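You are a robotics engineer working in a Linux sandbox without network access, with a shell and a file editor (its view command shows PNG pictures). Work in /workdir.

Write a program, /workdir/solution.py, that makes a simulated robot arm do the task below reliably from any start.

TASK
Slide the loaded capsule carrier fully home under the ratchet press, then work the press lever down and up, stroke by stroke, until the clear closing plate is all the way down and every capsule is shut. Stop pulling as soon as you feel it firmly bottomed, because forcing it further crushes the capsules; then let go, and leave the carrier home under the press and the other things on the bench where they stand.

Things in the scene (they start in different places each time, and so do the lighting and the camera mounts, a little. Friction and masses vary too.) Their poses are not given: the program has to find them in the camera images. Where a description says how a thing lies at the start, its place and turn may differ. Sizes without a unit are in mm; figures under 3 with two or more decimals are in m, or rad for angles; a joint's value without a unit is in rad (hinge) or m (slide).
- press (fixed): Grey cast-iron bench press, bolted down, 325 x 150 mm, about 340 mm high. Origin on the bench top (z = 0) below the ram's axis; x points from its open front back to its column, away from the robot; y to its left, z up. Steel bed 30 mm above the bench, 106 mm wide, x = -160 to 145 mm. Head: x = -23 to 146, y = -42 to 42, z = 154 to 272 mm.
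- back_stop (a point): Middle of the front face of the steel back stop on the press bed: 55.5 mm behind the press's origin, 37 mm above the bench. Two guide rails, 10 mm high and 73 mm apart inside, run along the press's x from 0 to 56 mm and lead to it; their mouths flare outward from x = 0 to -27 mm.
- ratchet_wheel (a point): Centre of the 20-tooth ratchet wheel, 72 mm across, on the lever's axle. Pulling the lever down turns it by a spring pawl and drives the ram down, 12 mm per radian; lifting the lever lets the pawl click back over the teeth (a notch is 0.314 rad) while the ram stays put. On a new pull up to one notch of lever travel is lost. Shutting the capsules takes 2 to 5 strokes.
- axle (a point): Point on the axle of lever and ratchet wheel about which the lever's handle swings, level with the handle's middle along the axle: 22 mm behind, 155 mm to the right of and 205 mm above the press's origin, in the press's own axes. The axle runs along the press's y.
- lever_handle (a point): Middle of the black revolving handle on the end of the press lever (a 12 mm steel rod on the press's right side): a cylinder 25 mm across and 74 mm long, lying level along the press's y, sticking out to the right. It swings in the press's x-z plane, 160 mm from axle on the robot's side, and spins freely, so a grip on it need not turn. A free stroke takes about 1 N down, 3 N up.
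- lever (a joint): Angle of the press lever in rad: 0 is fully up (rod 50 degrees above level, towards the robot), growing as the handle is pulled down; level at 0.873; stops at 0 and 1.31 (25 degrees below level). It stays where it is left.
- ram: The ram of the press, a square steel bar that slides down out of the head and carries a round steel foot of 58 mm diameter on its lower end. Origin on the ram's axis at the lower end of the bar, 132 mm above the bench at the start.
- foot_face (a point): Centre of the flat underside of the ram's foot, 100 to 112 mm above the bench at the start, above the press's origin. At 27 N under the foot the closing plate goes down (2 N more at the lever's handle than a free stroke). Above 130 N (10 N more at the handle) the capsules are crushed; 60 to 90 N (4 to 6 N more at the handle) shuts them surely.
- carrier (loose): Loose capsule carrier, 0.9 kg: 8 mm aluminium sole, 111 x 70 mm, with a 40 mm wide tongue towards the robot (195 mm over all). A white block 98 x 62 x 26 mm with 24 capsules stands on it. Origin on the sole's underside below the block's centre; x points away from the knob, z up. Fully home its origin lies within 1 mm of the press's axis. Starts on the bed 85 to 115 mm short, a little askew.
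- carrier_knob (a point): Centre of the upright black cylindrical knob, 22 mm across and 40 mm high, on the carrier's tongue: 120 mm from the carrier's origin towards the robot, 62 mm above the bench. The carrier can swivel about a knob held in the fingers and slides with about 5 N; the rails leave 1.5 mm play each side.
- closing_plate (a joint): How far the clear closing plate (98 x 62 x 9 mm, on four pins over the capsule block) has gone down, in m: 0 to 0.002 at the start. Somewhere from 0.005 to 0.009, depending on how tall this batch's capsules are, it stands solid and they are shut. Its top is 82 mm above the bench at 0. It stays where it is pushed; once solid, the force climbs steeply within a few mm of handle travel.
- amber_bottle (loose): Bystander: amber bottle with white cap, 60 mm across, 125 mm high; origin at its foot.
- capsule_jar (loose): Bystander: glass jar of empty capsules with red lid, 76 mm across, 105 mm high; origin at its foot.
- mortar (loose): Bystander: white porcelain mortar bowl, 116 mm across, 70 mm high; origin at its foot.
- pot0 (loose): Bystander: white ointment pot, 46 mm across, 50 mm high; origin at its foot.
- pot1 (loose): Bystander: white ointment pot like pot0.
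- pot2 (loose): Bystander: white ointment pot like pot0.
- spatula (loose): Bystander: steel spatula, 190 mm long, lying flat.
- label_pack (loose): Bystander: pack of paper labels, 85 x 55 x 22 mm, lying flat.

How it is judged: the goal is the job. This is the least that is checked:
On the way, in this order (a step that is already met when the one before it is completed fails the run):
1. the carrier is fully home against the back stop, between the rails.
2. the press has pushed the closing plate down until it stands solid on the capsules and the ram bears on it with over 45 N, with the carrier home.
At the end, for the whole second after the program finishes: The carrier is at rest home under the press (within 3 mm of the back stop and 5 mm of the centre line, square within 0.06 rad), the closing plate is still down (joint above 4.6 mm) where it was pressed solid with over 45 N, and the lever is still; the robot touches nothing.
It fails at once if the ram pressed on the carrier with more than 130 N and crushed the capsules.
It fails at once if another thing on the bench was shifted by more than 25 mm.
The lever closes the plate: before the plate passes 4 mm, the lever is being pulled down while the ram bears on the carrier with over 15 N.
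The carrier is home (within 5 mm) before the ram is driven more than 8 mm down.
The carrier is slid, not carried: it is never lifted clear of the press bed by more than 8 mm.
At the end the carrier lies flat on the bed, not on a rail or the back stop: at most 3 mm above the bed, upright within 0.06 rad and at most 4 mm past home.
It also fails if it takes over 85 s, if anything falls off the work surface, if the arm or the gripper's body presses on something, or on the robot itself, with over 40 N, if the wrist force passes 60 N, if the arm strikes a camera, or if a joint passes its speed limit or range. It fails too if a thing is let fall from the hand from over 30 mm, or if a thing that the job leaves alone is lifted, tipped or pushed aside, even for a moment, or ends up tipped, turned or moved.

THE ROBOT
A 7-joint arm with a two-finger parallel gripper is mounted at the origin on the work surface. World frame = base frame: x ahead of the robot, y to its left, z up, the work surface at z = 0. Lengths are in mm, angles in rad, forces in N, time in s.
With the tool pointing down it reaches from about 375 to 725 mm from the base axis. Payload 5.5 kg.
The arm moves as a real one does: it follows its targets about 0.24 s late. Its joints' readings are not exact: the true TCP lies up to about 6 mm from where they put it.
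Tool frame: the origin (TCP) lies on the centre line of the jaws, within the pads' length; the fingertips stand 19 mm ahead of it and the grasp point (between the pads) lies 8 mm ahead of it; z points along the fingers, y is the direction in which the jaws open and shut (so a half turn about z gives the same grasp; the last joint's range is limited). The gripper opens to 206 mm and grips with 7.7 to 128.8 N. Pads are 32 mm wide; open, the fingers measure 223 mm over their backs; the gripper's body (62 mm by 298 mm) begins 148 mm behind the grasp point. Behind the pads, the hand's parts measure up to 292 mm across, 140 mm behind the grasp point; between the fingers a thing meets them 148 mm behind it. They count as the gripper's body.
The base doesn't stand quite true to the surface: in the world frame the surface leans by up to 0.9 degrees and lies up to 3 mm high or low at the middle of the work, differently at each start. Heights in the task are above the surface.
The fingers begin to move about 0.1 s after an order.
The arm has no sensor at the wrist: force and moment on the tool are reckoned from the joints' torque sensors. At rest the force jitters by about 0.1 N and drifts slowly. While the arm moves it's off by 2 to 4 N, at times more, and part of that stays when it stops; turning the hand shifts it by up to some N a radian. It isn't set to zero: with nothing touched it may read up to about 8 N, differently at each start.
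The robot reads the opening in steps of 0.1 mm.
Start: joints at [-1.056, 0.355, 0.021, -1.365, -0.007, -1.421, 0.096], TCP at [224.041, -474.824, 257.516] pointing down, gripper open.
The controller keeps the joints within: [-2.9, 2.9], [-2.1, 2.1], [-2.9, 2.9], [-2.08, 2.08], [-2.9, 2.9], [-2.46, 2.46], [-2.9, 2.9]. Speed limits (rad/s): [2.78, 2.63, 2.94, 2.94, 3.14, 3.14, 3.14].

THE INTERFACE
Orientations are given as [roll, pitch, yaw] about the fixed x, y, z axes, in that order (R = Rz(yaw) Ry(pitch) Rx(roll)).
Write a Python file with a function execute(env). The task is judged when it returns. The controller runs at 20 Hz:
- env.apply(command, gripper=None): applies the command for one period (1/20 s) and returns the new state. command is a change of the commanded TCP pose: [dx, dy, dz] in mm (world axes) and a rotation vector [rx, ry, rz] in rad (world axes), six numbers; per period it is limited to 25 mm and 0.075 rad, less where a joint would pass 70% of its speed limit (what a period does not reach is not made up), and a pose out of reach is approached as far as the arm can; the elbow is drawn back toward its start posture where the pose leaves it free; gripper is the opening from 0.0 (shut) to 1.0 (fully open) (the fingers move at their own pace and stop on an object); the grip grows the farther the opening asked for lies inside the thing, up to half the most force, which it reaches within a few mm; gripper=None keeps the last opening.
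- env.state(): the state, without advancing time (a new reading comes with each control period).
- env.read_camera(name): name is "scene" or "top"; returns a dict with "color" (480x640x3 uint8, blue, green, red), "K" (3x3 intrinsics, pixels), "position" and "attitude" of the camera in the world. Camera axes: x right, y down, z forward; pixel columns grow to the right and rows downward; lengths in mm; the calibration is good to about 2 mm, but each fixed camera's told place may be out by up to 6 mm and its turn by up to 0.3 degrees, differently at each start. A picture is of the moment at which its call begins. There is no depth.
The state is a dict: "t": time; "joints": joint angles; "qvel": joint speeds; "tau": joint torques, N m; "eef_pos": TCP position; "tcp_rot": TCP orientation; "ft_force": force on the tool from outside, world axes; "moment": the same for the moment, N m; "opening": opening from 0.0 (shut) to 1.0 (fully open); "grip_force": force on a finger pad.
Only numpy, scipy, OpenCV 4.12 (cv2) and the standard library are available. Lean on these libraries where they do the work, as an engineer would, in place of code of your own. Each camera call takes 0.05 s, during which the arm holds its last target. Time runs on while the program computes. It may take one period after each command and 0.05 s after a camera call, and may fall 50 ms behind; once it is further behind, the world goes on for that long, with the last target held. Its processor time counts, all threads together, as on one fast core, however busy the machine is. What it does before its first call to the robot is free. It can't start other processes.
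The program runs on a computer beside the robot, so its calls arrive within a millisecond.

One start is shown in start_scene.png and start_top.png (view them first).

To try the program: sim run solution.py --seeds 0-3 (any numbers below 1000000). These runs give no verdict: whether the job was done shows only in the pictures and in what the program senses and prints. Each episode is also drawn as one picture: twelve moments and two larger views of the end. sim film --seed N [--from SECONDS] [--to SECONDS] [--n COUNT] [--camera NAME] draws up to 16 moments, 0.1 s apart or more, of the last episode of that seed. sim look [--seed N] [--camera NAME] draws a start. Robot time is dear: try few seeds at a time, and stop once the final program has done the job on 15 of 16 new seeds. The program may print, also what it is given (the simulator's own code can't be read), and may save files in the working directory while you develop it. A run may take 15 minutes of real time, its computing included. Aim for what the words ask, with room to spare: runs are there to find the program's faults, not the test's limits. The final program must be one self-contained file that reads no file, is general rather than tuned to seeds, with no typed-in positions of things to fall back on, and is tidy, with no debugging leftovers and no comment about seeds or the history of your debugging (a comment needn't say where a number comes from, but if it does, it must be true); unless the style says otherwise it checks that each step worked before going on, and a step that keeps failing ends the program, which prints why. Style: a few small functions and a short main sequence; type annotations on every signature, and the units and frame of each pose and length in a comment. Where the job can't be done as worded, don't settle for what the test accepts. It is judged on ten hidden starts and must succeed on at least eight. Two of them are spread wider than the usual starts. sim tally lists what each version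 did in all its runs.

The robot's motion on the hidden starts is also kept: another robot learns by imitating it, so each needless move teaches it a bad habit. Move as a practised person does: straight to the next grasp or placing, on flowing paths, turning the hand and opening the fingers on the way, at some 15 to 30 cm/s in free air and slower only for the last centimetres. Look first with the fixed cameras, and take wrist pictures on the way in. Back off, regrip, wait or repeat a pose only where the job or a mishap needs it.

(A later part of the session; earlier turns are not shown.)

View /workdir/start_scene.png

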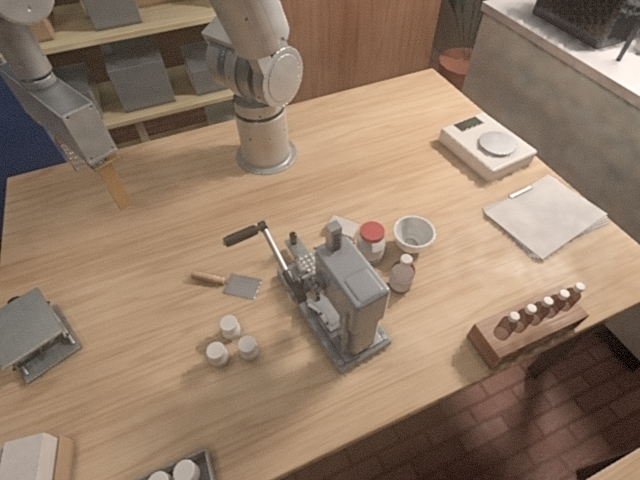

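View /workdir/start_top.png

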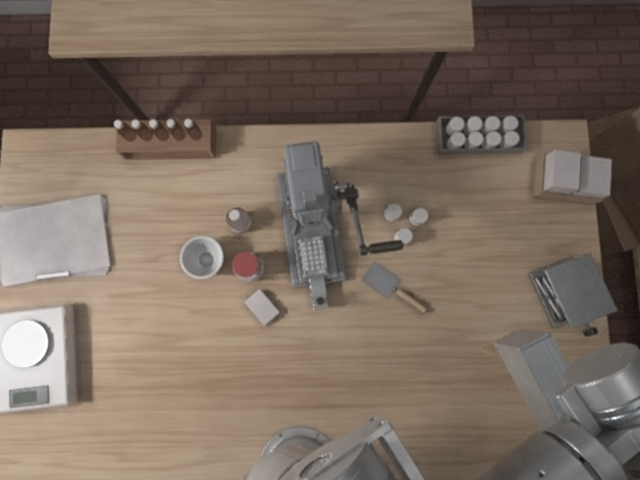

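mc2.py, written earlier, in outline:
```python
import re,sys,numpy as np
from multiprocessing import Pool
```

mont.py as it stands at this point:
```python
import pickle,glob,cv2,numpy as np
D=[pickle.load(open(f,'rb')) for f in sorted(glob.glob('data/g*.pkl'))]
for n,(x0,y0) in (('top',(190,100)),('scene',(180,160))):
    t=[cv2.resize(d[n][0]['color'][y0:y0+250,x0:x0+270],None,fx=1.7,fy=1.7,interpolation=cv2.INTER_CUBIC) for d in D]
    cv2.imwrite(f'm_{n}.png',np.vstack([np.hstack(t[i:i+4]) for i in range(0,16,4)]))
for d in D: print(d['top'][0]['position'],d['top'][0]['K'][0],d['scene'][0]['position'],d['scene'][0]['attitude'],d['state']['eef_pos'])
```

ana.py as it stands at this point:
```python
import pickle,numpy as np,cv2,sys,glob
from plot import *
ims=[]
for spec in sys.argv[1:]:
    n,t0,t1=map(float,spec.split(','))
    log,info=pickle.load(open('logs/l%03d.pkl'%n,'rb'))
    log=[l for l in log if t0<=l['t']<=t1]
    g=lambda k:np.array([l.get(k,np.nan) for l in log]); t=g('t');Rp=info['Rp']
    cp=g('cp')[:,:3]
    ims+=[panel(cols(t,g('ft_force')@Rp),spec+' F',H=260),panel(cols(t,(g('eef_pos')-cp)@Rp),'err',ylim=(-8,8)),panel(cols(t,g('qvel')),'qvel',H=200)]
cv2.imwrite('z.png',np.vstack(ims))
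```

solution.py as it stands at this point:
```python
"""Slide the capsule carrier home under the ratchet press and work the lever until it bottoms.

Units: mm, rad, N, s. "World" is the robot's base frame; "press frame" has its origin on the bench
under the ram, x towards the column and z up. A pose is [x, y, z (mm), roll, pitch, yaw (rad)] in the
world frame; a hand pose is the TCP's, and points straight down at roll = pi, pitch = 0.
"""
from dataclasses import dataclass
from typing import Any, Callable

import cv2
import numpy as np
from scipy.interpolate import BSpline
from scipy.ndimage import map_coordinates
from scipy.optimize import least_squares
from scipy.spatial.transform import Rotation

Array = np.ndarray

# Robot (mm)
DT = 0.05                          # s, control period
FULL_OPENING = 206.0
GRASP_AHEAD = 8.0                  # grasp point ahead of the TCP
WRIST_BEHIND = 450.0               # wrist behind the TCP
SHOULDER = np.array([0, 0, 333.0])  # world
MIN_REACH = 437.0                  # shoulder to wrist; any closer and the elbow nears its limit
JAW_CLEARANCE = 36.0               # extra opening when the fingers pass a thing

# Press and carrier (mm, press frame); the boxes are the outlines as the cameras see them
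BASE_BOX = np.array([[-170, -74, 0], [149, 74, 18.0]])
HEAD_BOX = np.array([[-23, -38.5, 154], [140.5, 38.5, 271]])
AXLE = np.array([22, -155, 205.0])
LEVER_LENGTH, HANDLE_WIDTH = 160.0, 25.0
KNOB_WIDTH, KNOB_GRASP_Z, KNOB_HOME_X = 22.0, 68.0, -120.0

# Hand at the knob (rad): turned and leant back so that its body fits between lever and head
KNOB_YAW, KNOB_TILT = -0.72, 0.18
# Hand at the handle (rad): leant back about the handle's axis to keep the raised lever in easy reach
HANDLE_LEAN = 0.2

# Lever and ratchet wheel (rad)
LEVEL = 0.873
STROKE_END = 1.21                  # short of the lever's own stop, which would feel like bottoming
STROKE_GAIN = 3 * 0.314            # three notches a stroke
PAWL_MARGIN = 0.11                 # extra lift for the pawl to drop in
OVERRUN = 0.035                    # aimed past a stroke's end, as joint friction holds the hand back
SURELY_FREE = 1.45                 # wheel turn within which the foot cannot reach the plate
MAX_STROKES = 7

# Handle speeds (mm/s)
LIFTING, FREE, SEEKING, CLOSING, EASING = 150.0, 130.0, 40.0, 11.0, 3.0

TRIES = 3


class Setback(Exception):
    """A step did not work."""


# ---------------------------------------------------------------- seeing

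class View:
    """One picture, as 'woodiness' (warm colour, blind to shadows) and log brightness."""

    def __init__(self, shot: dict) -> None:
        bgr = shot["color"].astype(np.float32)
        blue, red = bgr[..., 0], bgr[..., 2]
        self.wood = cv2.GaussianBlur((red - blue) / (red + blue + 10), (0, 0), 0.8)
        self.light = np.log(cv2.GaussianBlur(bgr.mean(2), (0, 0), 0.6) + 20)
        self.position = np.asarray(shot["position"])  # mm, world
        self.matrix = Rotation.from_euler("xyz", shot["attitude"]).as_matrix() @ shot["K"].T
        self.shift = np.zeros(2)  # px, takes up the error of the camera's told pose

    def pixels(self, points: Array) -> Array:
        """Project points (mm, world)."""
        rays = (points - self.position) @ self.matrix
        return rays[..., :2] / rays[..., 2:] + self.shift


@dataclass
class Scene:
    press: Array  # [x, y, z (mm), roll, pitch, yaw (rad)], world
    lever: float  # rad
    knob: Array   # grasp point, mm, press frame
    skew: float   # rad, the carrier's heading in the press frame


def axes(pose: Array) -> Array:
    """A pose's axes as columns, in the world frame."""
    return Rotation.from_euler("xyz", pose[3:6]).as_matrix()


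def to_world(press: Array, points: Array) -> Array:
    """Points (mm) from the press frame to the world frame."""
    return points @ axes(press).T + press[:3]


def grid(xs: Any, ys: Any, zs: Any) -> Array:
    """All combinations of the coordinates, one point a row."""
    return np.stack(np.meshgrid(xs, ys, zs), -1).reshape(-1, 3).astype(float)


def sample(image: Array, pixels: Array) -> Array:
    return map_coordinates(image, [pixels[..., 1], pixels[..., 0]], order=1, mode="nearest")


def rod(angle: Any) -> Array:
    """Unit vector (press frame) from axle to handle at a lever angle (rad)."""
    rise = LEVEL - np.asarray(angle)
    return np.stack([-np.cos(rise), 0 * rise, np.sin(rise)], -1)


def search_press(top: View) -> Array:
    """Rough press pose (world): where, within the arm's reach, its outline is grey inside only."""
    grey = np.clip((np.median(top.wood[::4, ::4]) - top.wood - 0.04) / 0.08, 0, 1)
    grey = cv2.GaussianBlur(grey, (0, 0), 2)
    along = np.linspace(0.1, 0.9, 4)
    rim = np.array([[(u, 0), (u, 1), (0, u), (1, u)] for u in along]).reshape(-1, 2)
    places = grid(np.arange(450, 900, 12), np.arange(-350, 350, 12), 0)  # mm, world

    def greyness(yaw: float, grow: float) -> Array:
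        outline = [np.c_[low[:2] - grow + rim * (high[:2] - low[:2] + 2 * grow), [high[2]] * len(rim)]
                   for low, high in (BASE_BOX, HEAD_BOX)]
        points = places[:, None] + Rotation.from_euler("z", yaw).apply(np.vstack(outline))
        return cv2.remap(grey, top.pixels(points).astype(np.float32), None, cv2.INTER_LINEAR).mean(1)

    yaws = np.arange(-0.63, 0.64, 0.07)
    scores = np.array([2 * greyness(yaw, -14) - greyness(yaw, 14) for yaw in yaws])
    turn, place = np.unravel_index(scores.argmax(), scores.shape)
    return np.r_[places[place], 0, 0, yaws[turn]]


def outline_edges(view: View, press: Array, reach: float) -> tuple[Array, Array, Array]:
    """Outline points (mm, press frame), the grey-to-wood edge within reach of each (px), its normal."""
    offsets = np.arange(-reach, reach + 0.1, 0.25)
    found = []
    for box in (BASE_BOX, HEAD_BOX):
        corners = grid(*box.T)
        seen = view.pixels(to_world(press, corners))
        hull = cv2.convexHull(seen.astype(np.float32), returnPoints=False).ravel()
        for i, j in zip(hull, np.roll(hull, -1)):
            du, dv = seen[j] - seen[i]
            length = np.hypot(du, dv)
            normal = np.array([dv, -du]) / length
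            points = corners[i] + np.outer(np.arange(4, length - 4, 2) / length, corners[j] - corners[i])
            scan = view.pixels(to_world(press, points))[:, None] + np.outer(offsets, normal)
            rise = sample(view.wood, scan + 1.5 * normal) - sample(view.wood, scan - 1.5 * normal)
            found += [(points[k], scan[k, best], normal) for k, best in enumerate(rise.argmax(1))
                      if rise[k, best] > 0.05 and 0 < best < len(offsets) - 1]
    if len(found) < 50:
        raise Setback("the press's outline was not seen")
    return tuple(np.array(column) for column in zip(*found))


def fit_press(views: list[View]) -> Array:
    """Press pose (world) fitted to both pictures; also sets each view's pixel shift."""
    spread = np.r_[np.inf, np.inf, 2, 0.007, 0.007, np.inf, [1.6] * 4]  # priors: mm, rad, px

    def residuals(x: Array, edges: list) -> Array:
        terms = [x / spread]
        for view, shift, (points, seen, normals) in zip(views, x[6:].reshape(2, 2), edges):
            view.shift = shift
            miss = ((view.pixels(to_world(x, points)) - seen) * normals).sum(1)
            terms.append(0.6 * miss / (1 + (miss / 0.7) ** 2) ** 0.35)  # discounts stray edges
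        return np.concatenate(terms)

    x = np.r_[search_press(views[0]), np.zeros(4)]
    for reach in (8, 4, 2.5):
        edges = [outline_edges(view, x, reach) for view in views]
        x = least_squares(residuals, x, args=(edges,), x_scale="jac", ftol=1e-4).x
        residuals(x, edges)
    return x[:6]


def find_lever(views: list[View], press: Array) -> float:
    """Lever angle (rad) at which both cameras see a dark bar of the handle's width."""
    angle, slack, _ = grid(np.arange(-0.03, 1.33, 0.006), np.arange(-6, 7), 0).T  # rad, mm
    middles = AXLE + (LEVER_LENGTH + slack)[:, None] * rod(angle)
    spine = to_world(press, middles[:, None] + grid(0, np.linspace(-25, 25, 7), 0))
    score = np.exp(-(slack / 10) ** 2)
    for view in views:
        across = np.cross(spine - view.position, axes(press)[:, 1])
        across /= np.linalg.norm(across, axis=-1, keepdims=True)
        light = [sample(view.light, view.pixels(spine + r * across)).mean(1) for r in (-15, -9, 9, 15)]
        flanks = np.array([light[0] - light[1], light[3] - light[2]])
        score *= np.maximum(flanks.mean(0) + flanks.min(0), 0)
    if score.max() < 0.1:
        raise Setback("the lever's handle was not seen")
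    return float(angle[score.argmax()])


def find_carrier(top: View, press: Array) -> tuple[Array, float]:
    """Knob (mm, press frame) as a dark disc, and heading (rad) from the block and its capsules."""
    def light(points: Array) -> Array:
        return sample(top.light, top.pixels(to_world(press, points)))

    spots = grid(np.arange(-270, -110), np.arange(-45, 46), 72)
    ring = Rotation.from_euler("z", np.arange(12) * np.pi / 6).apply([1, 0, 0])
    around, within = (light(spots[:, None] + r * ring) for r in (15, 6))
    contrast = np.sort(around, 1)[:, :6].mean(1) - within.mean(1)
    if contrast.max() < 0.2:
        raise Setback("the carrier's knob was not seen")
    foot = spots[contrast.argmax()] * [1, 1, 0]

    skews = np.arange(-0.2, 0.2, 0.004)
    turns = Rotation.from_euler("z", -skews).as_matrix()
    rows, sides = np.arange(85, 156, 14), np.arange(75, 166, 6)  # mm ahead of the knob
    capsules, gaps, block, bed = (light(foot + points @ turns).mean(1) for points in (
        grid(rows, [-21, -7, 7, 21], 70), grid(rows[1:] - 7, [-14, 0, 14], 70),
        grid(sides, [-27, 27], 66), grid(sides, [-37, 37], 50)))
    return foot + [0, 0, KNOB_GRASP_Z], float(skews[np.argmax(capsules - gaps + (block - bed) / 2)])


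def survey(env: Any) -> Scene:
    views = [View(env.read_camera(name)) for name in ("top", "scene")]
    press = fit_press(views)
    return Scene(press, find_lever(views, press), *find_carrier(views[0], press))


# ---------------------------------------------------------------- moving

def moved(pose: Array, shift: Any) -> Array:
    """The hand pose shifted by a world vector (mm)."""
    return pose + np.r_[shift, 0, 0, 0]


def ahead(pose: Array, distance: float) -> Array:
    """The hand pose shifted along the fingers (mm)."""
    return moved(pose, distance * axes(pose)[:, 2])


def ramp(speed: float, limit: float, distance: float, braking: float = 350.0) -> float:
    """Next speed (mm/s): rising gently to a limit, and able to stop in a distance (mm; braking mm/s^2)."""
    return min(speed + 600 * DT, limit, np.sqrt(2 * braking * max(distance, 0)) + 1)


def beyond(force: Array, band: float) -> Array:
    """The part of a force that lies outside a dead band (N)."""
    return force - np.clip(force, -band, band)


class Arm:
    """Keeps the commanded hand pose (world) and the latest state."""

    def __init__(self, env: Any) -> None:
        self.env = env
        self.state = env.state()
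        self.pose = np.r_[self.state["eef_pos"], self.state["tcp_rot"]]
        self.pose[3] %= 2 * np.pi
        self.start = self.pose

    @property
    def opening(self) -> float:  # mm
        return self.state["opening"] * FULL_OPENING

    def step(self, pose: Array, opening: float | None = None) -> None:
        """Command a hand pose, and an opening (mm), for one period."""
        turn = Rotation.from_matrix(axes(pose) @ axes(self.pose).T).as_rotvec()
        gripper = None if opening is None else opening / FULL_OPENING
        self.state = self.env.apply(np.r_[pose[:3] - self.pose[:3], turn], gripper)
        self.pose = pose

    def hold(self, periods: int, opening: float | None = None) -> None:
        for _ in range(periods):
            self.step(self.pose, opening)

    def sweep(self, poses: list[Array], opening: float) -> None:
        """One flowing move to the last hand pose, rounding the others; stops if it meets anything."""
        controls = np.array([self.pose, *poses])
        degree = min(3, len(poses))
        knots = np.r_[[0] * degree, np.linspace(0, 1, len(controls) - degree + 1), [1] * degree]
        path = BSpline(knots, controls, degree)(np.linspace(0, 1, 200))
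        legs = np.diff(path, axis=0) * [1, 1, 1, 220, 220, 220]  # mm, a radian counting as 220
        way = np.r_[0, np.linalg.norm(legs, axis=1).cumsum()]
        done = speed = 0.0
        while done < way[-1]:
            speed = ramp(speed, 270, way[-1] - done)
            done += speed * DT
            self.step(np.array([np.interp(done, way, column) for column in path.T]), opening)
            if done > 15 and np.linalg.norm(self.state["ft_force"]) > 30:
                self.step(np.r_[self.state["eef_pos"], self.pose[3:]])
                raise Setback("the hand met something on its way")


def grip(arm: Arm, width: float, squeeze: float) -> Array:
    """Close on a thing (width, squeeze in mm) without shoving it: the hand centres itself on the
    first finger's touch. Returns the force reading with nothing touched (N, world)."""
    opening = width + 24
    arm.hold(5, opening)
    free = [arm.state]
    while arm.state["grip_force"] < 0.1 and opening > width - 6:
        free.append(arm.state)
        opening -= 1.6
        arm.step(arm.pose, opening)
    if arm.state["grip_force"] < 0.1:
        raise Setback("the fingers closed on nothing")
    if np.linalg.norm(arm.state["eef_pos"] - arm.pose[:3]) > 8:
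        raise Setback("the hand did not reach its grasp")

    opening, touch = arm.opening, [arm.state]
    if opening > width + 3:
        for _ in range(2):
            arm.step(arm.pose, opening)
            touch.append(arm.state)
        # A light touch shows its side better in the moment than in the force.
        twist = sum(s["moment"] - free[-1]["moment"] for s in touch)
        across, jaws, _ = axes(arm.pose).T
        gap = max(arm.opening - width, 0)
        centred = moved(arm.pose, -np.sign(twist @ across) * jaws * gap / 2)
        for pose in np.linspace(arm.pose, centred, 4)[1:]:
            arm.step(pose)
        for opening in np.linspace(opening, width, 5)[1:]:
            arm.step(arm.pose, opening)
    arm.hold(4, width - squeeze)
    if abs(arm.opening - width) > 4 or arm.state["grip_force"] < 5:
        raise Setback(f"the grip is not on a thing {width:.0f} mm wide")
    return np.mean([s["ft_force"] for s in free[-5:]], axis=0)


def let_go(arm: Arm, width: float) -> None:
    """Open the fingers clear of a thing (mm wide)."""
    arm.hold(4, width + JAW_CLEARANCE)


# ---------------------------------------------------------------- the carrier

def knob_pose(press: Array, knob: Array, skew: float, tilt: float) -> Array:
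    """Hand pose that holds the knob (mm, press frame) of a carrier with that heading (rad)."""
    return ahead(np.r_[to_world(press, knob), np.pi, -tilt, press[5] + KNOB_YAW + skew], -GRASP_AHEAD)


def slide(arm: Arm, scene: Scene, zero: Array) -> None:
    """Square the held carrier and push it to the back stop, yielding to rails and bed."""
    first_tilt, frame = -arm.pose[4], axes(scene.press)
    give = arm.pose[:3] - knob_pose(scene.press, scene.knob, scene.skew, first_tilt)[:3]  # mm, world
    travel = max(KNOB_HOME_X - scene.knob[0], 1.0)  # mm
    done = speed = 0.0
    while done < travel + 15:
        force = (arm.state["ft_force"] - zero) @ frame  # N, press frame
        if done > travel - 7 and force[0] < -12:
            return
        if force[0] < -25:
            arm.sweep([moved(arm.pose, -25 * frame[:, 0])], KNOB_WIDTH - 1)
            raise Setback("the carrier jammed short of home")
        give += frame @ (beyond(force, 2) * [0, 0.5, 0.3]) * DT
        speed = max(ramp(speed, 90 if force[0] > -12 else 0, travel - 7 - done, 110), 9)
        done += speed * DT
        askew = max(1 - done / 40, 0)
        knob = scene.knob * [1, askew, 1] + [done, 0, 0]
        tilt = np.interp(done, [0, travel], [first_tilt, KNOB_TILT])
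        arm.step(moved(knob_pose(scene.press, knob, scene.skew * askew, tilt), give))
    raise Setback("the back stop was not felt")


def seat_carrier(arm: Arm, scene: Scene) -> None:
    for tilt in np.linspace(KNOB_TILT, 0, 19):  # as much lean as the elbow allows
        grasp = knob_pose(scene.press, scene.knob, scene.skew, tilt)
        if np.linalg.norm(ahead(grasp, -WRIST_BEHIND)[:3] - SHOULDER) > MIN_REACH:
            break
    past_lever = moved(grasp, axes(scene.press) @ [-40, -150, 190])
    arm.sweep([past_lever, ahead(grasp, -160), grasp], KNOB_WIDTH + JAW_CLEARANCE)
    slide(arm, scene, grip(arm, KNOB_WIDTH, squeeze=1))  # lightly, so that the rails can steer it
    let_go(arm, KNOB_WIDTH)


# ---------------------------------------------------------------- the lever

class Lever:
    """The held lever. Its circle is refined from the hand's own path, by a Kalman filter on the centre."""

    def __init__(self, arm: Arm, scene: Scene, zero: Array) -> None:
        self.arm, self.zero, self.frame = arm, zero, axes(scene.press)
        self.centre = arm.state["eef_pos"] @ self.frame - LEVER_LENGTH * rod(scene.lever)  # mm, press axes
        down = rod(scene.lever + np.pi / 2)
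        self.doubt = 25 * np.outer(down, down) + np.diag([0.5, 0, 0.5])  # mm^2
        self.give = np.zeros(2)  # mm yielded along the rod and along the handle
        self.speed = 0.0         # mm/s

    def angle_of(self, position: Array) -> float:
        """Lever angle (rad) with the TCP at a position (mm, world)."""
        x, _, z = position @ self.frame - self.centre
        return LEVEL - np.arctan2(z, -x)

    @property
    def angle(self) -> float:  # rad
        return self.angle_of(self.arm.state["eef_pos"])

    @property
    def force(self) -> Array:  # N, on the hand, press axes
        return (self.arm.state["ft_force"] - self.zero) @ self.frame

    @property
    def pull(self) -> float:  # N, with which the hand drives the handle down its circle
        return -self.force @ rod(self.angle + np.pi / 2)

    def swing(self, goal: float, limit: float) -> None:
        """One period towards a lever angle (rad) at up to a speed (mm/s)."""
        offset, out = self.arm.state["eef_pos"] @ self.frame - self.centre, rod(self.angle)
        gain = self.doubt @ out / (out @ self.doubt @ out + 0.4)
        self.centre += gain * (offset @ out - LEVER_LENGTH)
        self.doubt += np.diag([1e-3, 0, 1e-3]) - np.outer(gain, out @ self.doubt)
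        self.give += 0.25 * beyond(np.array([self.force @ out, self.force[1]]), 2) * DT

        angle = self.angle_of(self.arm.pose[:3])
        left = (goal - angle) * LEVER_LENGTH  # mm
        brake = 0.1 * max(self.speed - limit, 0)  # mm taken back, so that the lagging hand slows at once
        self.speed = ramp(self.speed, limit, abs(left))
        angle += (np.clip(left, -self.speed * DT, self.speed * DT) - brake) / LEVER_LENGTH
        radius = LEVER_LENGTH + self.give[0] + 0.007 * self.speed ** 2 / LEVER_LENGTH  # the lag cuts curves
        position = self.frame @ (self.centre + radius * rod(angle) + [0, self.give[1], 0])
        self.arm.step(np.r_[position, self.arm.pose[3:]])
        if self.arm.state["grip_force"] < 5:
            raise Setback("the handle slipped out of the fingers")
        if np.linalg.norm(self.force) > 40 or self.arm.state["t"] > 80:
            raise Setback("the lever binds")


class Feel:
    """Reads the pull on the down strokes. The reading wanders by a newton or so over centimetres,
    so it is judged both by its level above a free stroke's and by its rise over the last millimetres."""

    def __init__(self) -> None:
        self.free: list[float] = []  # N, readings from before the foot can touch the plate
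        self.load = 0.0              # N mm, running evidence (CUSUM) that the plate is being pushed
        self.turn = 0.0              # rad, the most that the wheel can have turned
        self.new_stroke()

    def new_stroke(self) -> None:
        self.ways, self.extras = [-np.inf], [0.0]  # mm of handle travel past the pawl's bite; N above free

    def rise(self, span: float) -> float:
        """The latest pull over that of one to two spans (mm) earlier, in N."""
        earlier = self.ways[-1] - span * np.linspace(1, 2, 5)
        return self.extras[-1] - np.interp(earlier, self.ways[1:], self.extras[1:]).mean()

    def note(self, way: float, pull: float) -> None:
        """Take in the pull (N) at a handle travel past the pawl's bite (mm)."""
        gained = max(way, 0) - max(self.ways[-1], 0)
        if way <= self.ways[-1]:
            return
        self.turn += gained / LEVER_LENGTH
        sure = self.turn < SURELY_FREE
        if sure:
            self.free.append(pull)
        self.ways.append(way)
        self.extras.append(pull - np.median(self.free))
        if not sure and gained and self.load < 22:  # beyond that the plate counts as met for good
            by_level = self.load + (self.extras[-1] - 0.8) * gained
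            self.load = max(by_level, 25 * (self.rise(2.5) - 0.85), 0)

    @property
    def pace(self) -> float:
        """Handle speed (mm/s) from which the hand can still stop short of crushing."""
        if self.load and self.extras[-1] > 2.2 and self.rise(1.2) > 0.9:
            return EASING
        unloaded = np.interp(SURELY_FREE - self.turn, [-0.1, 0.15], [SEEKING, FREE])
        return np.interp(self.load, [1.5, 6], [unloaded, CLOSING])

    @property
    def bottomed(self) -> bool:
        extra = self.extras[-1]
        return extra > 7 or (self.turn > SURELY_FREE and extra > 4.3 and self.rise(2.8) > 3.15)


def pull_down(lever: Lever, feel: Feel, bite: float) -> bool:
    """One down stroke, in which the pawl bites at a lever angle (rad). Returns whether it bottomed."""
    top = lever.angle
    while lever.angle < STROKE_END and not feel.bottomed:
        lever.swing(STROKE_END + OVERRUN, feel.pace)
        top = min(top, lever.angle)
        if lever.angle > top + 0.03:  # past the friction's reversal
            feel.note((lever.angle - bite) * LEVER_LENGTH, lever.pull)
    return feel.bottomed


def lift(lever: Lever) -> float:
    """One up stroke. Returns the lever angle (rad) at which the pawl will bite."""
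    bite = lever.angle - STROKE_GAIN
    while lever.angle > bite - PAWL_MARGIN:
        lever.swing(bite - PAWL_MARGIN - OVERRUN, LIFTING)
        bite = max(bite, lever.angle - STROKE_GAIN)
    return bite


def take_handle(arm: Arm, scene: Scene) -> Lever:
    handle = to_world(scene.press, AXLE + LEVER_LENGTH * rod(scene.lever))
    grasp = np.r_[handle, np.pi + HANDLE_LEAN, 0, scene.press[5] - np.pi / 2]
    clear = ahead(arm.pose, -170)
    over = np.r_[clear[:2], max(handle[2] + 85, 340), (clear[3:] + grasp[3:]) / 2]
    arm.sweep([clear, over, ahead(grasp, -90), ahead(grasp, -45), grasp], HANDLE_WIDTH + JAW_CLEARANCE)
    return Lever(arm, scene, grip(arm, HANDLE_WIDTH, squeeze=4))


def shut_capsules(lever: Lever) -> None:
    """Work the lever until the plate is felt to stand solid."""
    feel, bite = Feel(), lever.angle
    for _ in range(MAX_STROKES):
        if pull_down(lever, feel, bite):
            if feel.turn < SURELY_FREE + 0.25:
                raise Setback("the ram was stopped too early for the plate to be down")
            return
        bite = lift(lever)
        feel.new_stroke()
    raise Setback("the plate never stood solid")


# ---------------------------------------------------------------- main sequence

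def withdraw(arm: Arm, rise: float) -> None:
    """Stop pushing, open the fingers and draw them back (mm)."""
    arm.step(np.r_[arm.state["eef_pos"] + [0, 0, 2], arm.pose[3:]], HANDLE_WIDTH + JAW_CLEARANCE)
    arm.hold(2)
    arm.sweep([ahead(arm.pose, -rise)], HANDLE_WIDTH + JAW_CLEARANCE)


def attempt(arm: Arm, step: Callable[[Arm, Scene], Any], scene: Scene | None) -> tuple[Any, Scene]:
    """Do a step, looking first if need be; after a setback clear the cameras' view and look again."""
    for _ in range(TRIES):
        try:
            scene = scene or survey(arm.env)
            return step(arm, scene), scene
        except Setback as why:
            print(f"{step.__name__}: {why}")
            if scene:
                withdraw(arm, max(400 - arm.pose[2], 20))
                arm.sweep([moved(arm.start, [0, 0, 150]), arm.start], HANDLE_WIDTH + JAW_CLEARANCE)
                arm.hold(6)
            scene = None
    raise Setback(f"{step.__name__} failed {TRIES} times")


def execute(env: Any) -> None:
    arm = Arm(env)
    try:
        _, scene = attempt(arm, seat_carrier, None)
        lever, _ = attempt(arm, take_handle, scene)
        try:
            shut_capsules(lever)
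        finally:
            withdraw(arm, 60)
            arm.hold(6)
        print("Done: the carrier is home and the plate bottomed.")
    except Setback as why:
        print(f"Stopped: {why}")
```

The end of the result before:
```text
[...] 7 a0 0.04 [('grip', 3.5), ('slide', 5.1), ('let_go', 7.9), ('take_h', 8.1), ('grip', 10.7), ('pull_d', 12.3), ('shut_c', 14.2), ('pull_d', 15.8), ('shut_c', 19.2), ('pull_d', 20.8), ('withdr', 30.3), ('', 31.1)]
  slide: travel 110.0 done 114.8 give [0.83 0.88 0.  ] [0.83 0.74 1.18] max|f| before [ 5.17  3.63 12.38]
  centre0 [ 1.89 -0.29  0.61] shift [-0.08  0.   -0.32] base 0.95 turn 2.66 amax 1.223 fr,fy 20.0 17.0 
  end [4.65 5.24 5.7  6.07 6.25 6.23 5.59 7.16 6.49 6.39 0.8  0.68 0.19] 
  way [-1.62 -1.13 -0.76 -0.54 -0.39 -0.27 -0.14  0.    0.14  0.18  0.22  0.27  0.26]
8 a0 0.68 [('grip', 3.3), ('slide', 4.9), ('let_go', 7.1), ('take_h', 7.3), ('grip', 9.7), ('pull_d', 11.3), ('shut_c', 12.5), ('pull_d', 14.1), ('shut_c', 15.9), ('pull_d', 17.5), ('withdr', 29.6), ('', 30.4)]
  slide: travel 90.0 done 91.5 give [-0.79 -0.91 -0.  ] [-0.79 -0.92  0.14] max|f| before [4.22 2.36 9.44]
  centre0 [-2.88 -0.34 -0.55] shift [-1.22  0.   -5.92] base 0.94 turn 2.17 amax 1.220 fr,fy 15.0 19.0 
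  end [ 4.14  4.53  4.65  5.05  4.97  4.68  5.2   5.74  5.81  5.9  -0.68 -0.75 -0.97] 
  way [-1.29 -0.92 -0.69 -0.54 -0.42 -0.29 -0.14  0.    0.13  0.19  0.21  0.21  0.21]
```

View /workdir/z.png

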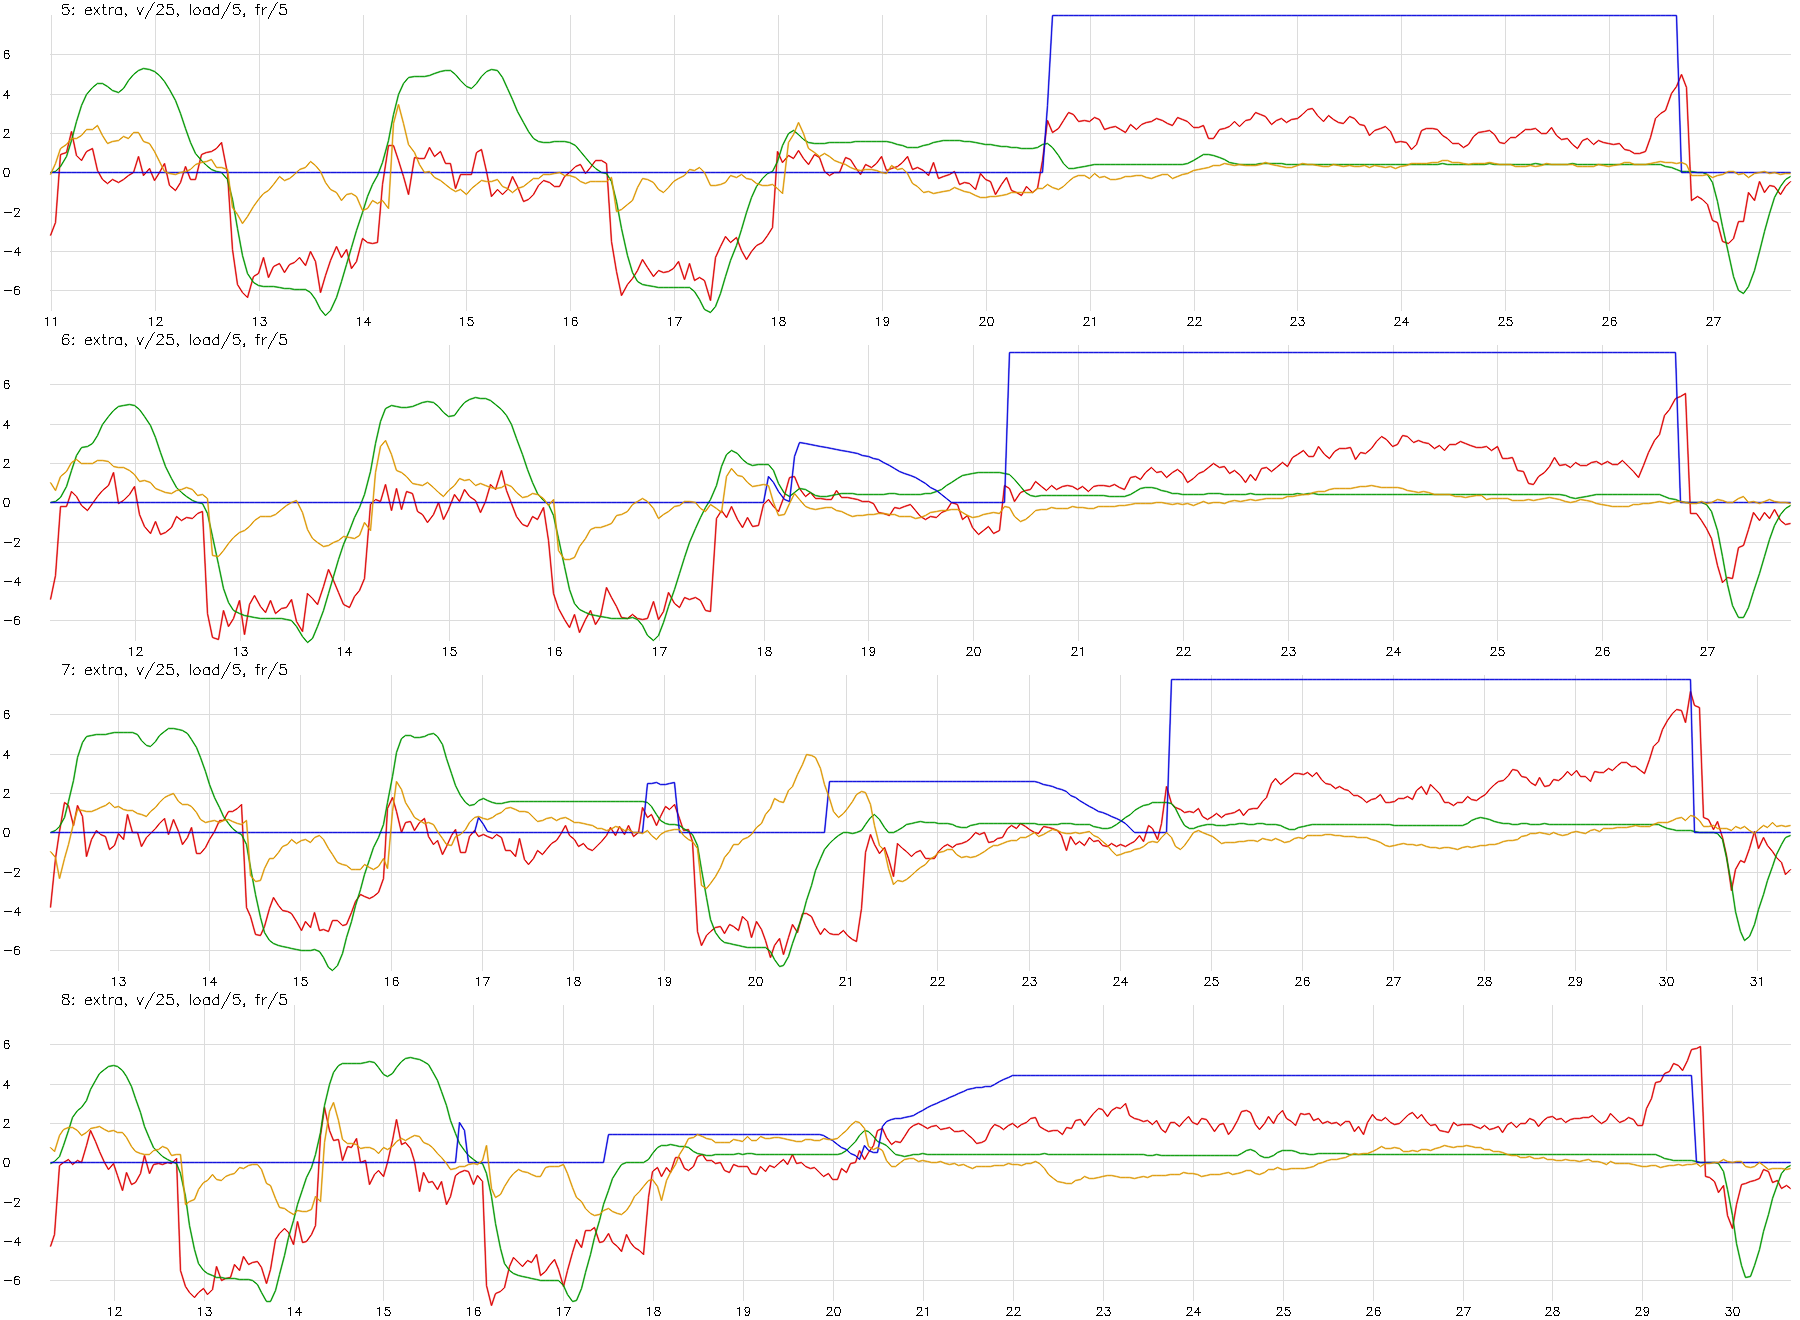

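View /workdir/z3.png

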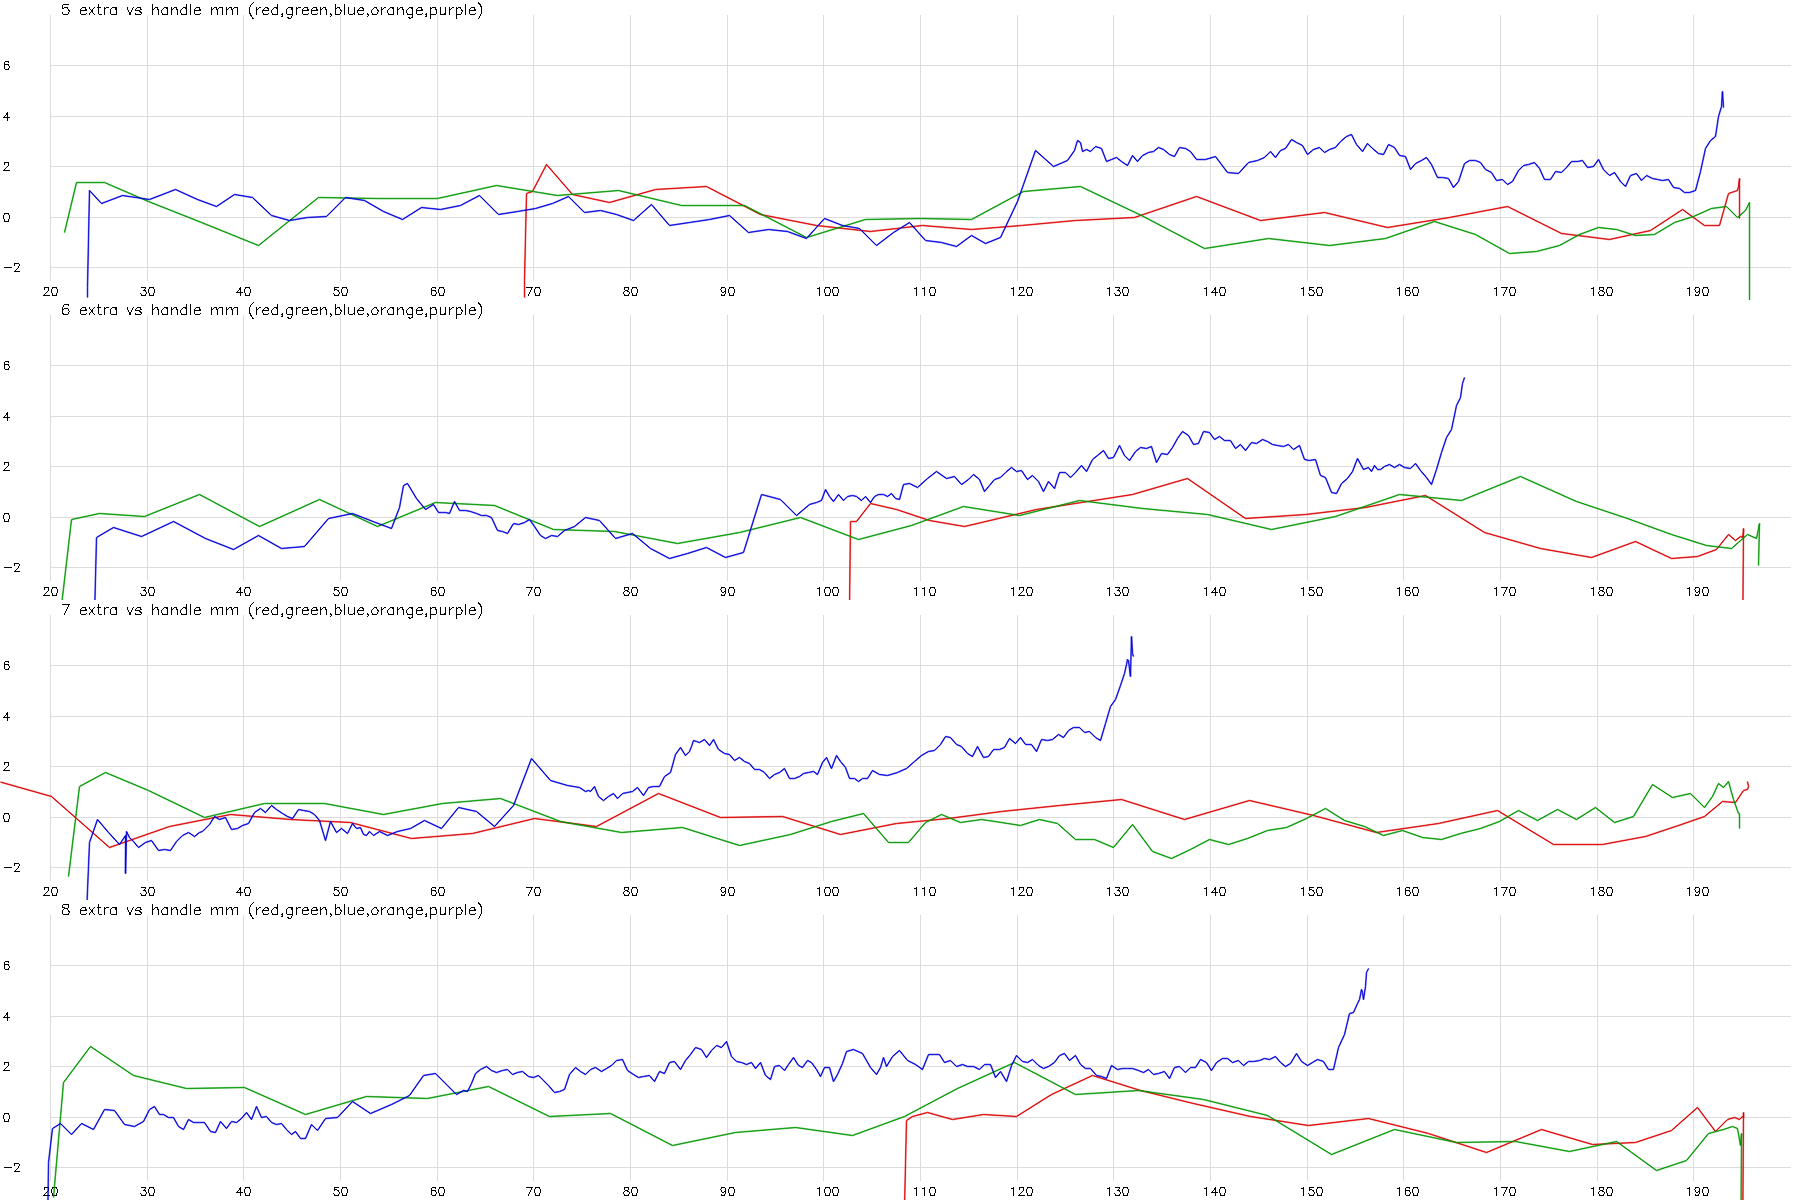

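```bash
cd /workdir; python3 - <<'E'
s=open('solution.py').read()
def rep(a,b):
    global s
    assert a in s,a
    s=s.replace(a,b)
i=s.index('class Feel:');j=s.index('def take_handle')
s=s[:i]+'''class Feel:
    """Reads the pull on the down strokes. The reading wanders by a newton or so over centimetres,
    so it is judged both by its level above a free stroke's and by its rise over the last millimetres."""

    def __init__(self) -> None:
        self.free: list[float] = []  # N, readings from before the foot can touch the plate
        self.turn = 0.0              # rad, the most that the wheel can have turned
        self.load = 0.0              # N mm, running evidence (CUSUM) that the plate is being pushed
        self.pushed = 0.0            # mm of handle travel for which it has been
        self.new_stroke()

    def new_stroke(self) -> None:
        self.ways, self.extras = [-np.inf], [0.0]  # mm of handle travel past the pawl's bite; N above free

    def rise(self, span: float) -> float:
        """The latest pull over that of one to two spans (mm) earlier, in N."""
        earlier = self.ways[-1] - span * np.linspace(1, 2, 5)
        return self.extras[-1] - np.interp(earlier, self.ways[1:], self.extras[1:]).mean()

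    def note(self, way: float, pull: float) -> None:
        """Take in the pull (N) at a handle travel past the pawl's bite (mm)."""
        if way <= self.ways[-1]:
            return
        gained = max(way, 0) - max(self.ways[-1], 0)
        self.turn += gained / LEVER_LENGTH
        if self.turn < SURELY_FREE:
            self.free.append(pull)
        self.ways.append(way)
        self.extras.append(pull - np.median(self.free))
        if self.turn > SURELY_FREE and gained and self.load < LOAD_CERTAIN:
            by_level = self.load + (self.extras[-1] - 0.8) * gained
            by_step = 25 * (self.rise(2.5) - 0.85)
            self.load = max(by_level, by_step, 0)
        self.pushed = self.pushed + gained if self.load > LOAD_HINT else 0.0

    @property
    def pace(self) -> float:
        """Handle speed (mm/s) from which the hand can still stop short of crushing."""
        if self.load and self.extras[-1] > EASE_LEVEL and self.rise(1.2) > EASE_RISE:
            return EASING
        unloaded = np.interp(SURELY_FREE - self.turn, [-0.1, 0.15], [SEEKING, FREE])
        return np.interp(self.load, [LOAD_HINT, LOAD_LIKELY], [unloaded, CLOSING])

    @property
    def bottomed(self) -> bool:
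        """A steep climb after a stretch of pushing the plate, or any pull that must not grow."""
        solid = self.pushed > 10 and self.extras[-1] > SOLID_LEVEL and self.rise(2.8) > SOLID_RISE
        return solid or self.extras[-1] > MOST_LEVEL


def pull_down(lever: Lever, feel: Feel, bite: float) -> bool:
    """One down stroke, in which the pawl bites at a lever angle (rad). Returns whether it bottomed."""
    feel.new_stroke()
    top, moving = lever.angle, True
    while moving and lever.angle < STROKE_END and not feel.bottomed:
        moving = lever.swing(STROKE_END + OVERRUN, feel.pace)
        top = min(top, lever.angle)
        if lever.angle > top + 0.03:  # past the friction's reversal
            feel.note((lever.angle - bite) * LEVER_LENGTH, lever.pull)
    return feel.bottomed


def lift(lever: Lever) -> float:
    """One up stroke. Returns the lever angle (rad) at which the pawl will bite."""
    bite, moving = lever.angle - STROKE_GAIN, True
    while moving and lever.angle > bite - PAWL_MARGIN:
        moving = lever.swing(bite - PAWL_MARGIN - OVERRUN, LIFTING)
        bite = max(bite, lever.angle - STROKE_GAIN)
    return bite


'''+s[j:]
rep("        feel.new_stroke()\n    raise","    raise")
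rep("TRIES = 3",'''# Pull at the handle (N): its level above a free stroke's, and its rise over the last millimetres
EASE_LEVEL, EASE_RISE = 2.2, 0.9     # the plate may be turning solid
SOLID_LEVEL, SOLID_RISE = 4.3, 3.15  # it is solid: some 80 N under the foot once the hand has stopped
MOST_LEVEL = 7.0                     # stop whatever the rise
LOAD_HINT, LOAD_LIKELY, LOAD_CERTAIN = 1.5, 6.0, 22.0  # N mm of evidence that the plate is moving

TRIES = 3''')
rep('''    def swing(self, goal: float, limit: float) -> None:
        """One period towards a lever angle (rad) at up to a speed (mm/s)."""''','''    def swing(self, goal: float, limit: float) -> bool:
        """One period towards a lever angle (rad) at up to a speed (mm/s); False once it gets no further."""''')
rep('''        self.speed = 0.0         # mm/s
''','''        self.speed = 0.0         # mm/s
        self.parked = 0          # periods for which the command has stood at its goal
''')
rep('''        if np.linalg.norm(self.force) > 40 or self.arm.state["t"] > 80:
            raise Setback("the lever binds")
''','''        if np.linalg.norm(self.force) > 40:
            raise Setback("the lever binds")
        self.parked = self.parked + 1 if abs(left) < 0.5 else 0
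        return self.parked < 8
''')
rep("np.linspace(KNOB_TILT, 0, 19)","np.arange(KNOB_TILT, -0.09, -0.01)")
rep("max(400 - arm.pose[2], 20)","max(420 - arm.pose[2], 20)")
rep('''    arm.step(np.r_[arm.state["eef_pos"] + [0, 0, 2], arm.pose[3:]], HANDLE_WIDTH + JAW_CLEARANCE)
''','''    eased = arm.state["eef_pos"] + [0, 0, 2]  # mm, world: a little above the hand, to halt it at once
    arm.step(np.r_[eased, arm.pose[3:]], HANDLE_WIDTH + JAW_CLEARANCE)
''')
rep('''def let_go(arm: Arm, width: float) -> None:
    """Open the fingers clear of a thing (mm wide)."""
    arm.hold(4, width + JAW_CLEARANCE)


''','')
rep("    let_go(arm, KNOB_WIDTH)\n","    arm.hold(4, KNOB_WIDTH + JAW_CLEARANCE)\n")
rep("def seat_carrier(arm: Arm, scene: Scene) -> None:\n",'def seat_carrier(arm: Arm, scene: Scene) -> None:\n    """Take the knob, slide the carrier home and let go."""\n')
rep("def take_handle(arm: Arm, scene: Scene) -> Lever:\n",'def take_handle(arm: Arm, scene: Scene) -> Lever:\n    """Rise clear of the press, pass over the lever and come down on its handle."""\n')
rep("np.r_[handle, np.pi + HANDLE_LEAN, 0, scene.press[5] - np.pi / 2]","np.r_[handle, np.pi + HANDLE_LEAN, 0, scene.press[5] - np.pi / 2]  # hand poses, world")
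rep("[-40, -150, 190])","[-40, -150, 190])  # mm, along the press's axes")
rep("AXLE + LEVER_LENGTH * rod(scene.lever))\n","AXLE + LEVER_LENGTH * rod(scene.lever))  # mm, world\n")
rep("def survey(env: Any) -> Scene:\n",'def survey(env: Any) -> Scene:\n    """Find press, lever and carrier with the two fixed cameras."""\n')
rep("def sample(image: Array, pixels: Array) -> Array:\n",'def sample(image: Array, pixels: Array) -> Array:\n    """Image values at (column, row) positions."""\n')
open('solution.py','w').write(s)
E
cat > mc3.py <<'E'
from mc2 import *
print(run([]))
E
python3 mc3.py
cat > tv5.py <<'E'
import numpy as np;np.set_printoptions(suppress=True,linewidth=200,precision=3)
import pickle,glob,copy
src=open('solution.py').read().replace("    if contrast.max() < 0.2:","    dbg.append((contrast.max(),contrast[np.linalg.norm(spots-spots[contrast.argmax()],axis=1)>15].max()))\n    if contrast.max() < 0.2:").replace("    if score.max() < 0.1:","    dbg.append((score.max(),score[abs(angle-angle[score.argmax()])>.1].max()))\n    if score.max() < 0.1:").replace("    return np.r_[places[place]","    dbg.append((scores.max(),scores[:,np.linalg.norm(places-places[place],axis=1)>90].max()))\n    return np.r_[places[place]")
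dbg=[];exec(src)
class E:
    def __init__(s,d,g):s.d=d;s.g=g
    def read_camera(s,n):
        c=dict(s.d[n][1]);c['color']=np.clip(c['color']*np.array(s.g),0,255).astype(np.uint8);return c
for f in sorted(glob.glob('data/g*.pkl')):
    d=pickle.load(open(f,'rb'));dbg.clear();s=survey(E(d,[1,1,1]));m=np.ravel(dbg);w=[]
    for g in ([.55,.55,.55],[1.35,1.35,1.35],[.85,1,1.15],[1.15,1,.85]):
        try: q=survey(E(d,g));w.append(np.abs(np.r_[np.linalg.norm(q.press[:3]-s.press[:3]),q.lever-s.lever,np.linalg.norm(q.knob-s.knob),q.skew-s.skew]))
        except Setback as e: print(g,e)
    print(m,np.max(w,0))
E
python3 tv5.py
cat > ends.py <<'E'
import pickle,sys
from solution import *
T=[]
for n in sys.argv[1:]:
    log,info=pickle.load(open('logs/l%03d.pkl'%int(n),'rb'));x=info['x'];v=View(info['end'][0])
    g=np.stack(np.meshgrid(np.arange(40,-200,-.5),np.arange(55,-55,-.5),[72],indexing='ij'),-1)[:,:,0]
    im=cv2.remap(info['end'][0]['color'],v.pixels(to_world(x,g)).astype(np.float32),None,cv2.INTER_CUBIC)
    cv2.circle(im,(110,320),22,(0,255,0));T.append(im)
T+=[0*T[0]]*(-len(T)%8)
cv2.imwrite('z2.png',np.vstack([np.hstack(T[i:i+8]) for i in range(0,len(T),8)]))
E
python3 ends.py 1 2 3 4 5 6 7 8
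```

View /workdir/z2.png

```text
[]
   0.7 under 0.000 crush 0.000 [ 69.  75.  82.  93. 102.] T [15. 20. 25. 37.]
      []
   1.0 under 0.016 crush 0.001 [ 28.  72.  84.  97. 109.] T [15. 22. 30. 44.]

[1.621 1.158 1.614 0.142 0.631 0.232] [0.122 0.    0.    0.004]
[1.656 1.109 0.996 0.173 0.583 0.222] [0.359 0.006 1.    0.   ]
[1.64  1.163 2.028 0.272 0.432 0.222] [0.165 0.    1.    0.004]
[1.592 1.157 2.042 0.264 0.528 0.153] [0.145 0.    0.    0.   ]
[1.635 1.153 1.469 0.074 0.6   0.175] [0.13 0.   0.   0.  ]
[1.632 1.186 0.707 0.146 0.497 0.177] [0.193 0.006 0.    0.   ]
[1.604 1.126 1.644 0.133 0.569 0.215] [0.287 0.    0.    0.004]
[1.658 1.15  1.331 0.162 0.457 0.131] [0.215 0.006 1.    0.008]
[1.663 1.155 1.681 0.156 0.552 0.275] [0.393 0.    1.    0.004]
[1.591 1.131 0.858 0.221 0.457 0.246] [0.238 0.006 0.    0.   ]
[1.647 1.155 1.283 0.086 0.456 0.177] [0.205 0.    0.    0.004]
[1.654 1.158 1.835 0.205 0.503 0.12 ] [0.381 0.006 1.    0.008]
[1.623 1.167 0.44  0.096 0.564 0.175] [0.334 0.    0.    0.004]
[1.602 1.214 1.11  0.062 0.42  0.115] [0.374 0.    0.    0.   ]
[1.641 1.142 0.753 0.152 0.436 0.245] [0.092 0.    1.    0.   ]
[1.651 1.13  0.554 0.175 0.449 0.159] [0.26  0.    1.414 0.008]
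```

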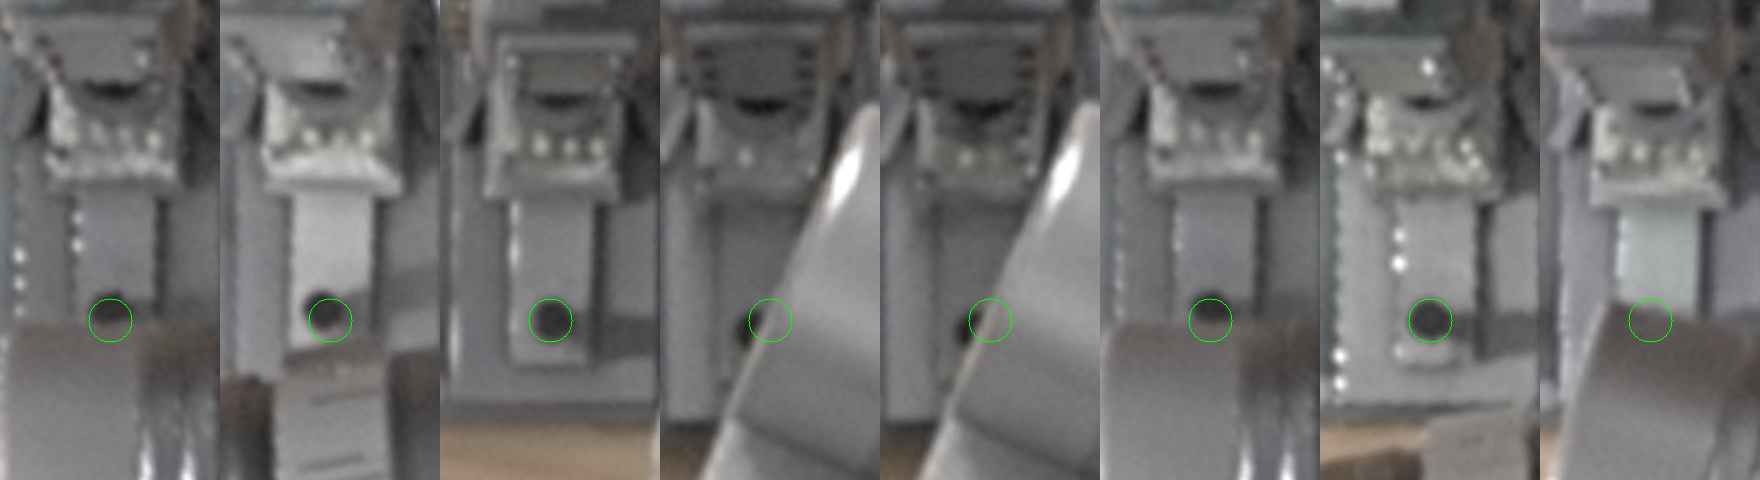

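```bash
cd /workdir; python3 - <<'E'
s=open('wrap.txt').read()
s=s.replace("    globals()['survey']=sv\n","    globals()['survey']=sv\n    _fp=fit_press\n    def fp(views):\n        r=_fp(views);info['shift']=views[0].shift.copy();return r\n    globals()['fit_press']=fp\n")
s=s.replace("globals()['survey']=_sv","globals()['survey']=_sv;globals()['fit_press']=_fp")
s=s.replace("if 'lev' in info:","if tags[0]=='grip': e['side']=1\n        if 'lev' in info:")
open('wrap.txt','w').write(s)
E
sed -i "s/v=View(info\['end'\]\[0\])/v=View(info['end'][0]);v.shift=info.get('shift',0)/" ends.py
cat > inj.txt <<'E'

_sc,_th=seat_carrier,take_handle
_n=[0,0]
def seat_carrier(arm,scene):
    _n[0]+=1
    return _sc(arm,Scene(scene.press,scene.lever,scene.knob+[0,0,45],scene.skew) if _n[0]==1 else scene)
def take_handle(arm,scene):
    _n[1]+=1
    return _th(arm,Scene(scene.press+[0,0,45,0,0,0],scene.lever,scene.knob,scene.skew) if _n[1]==1 else scene)
E
cat solution.py inj.txt wrap.txt > inj.py; sim run inj.py --seeds 14
```

```text
seed 14: ran (49.9 s, 0.35 s of it while the program computed)
  peaks (forces smoothed over 0.04 s; joint_speed as a share of its limit): {'wrist_N': 28.54, 'joint_speed': 0.28}
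  printed:
    seat_carrier: the fingers closed on nothing
    take_handle: the fingers closed on nothing
    Done: the carrier is home and the plate bottomed.
    log 9
seed 14 drawn, picture: /workdir/pics/film_27_14.png
1 run
```

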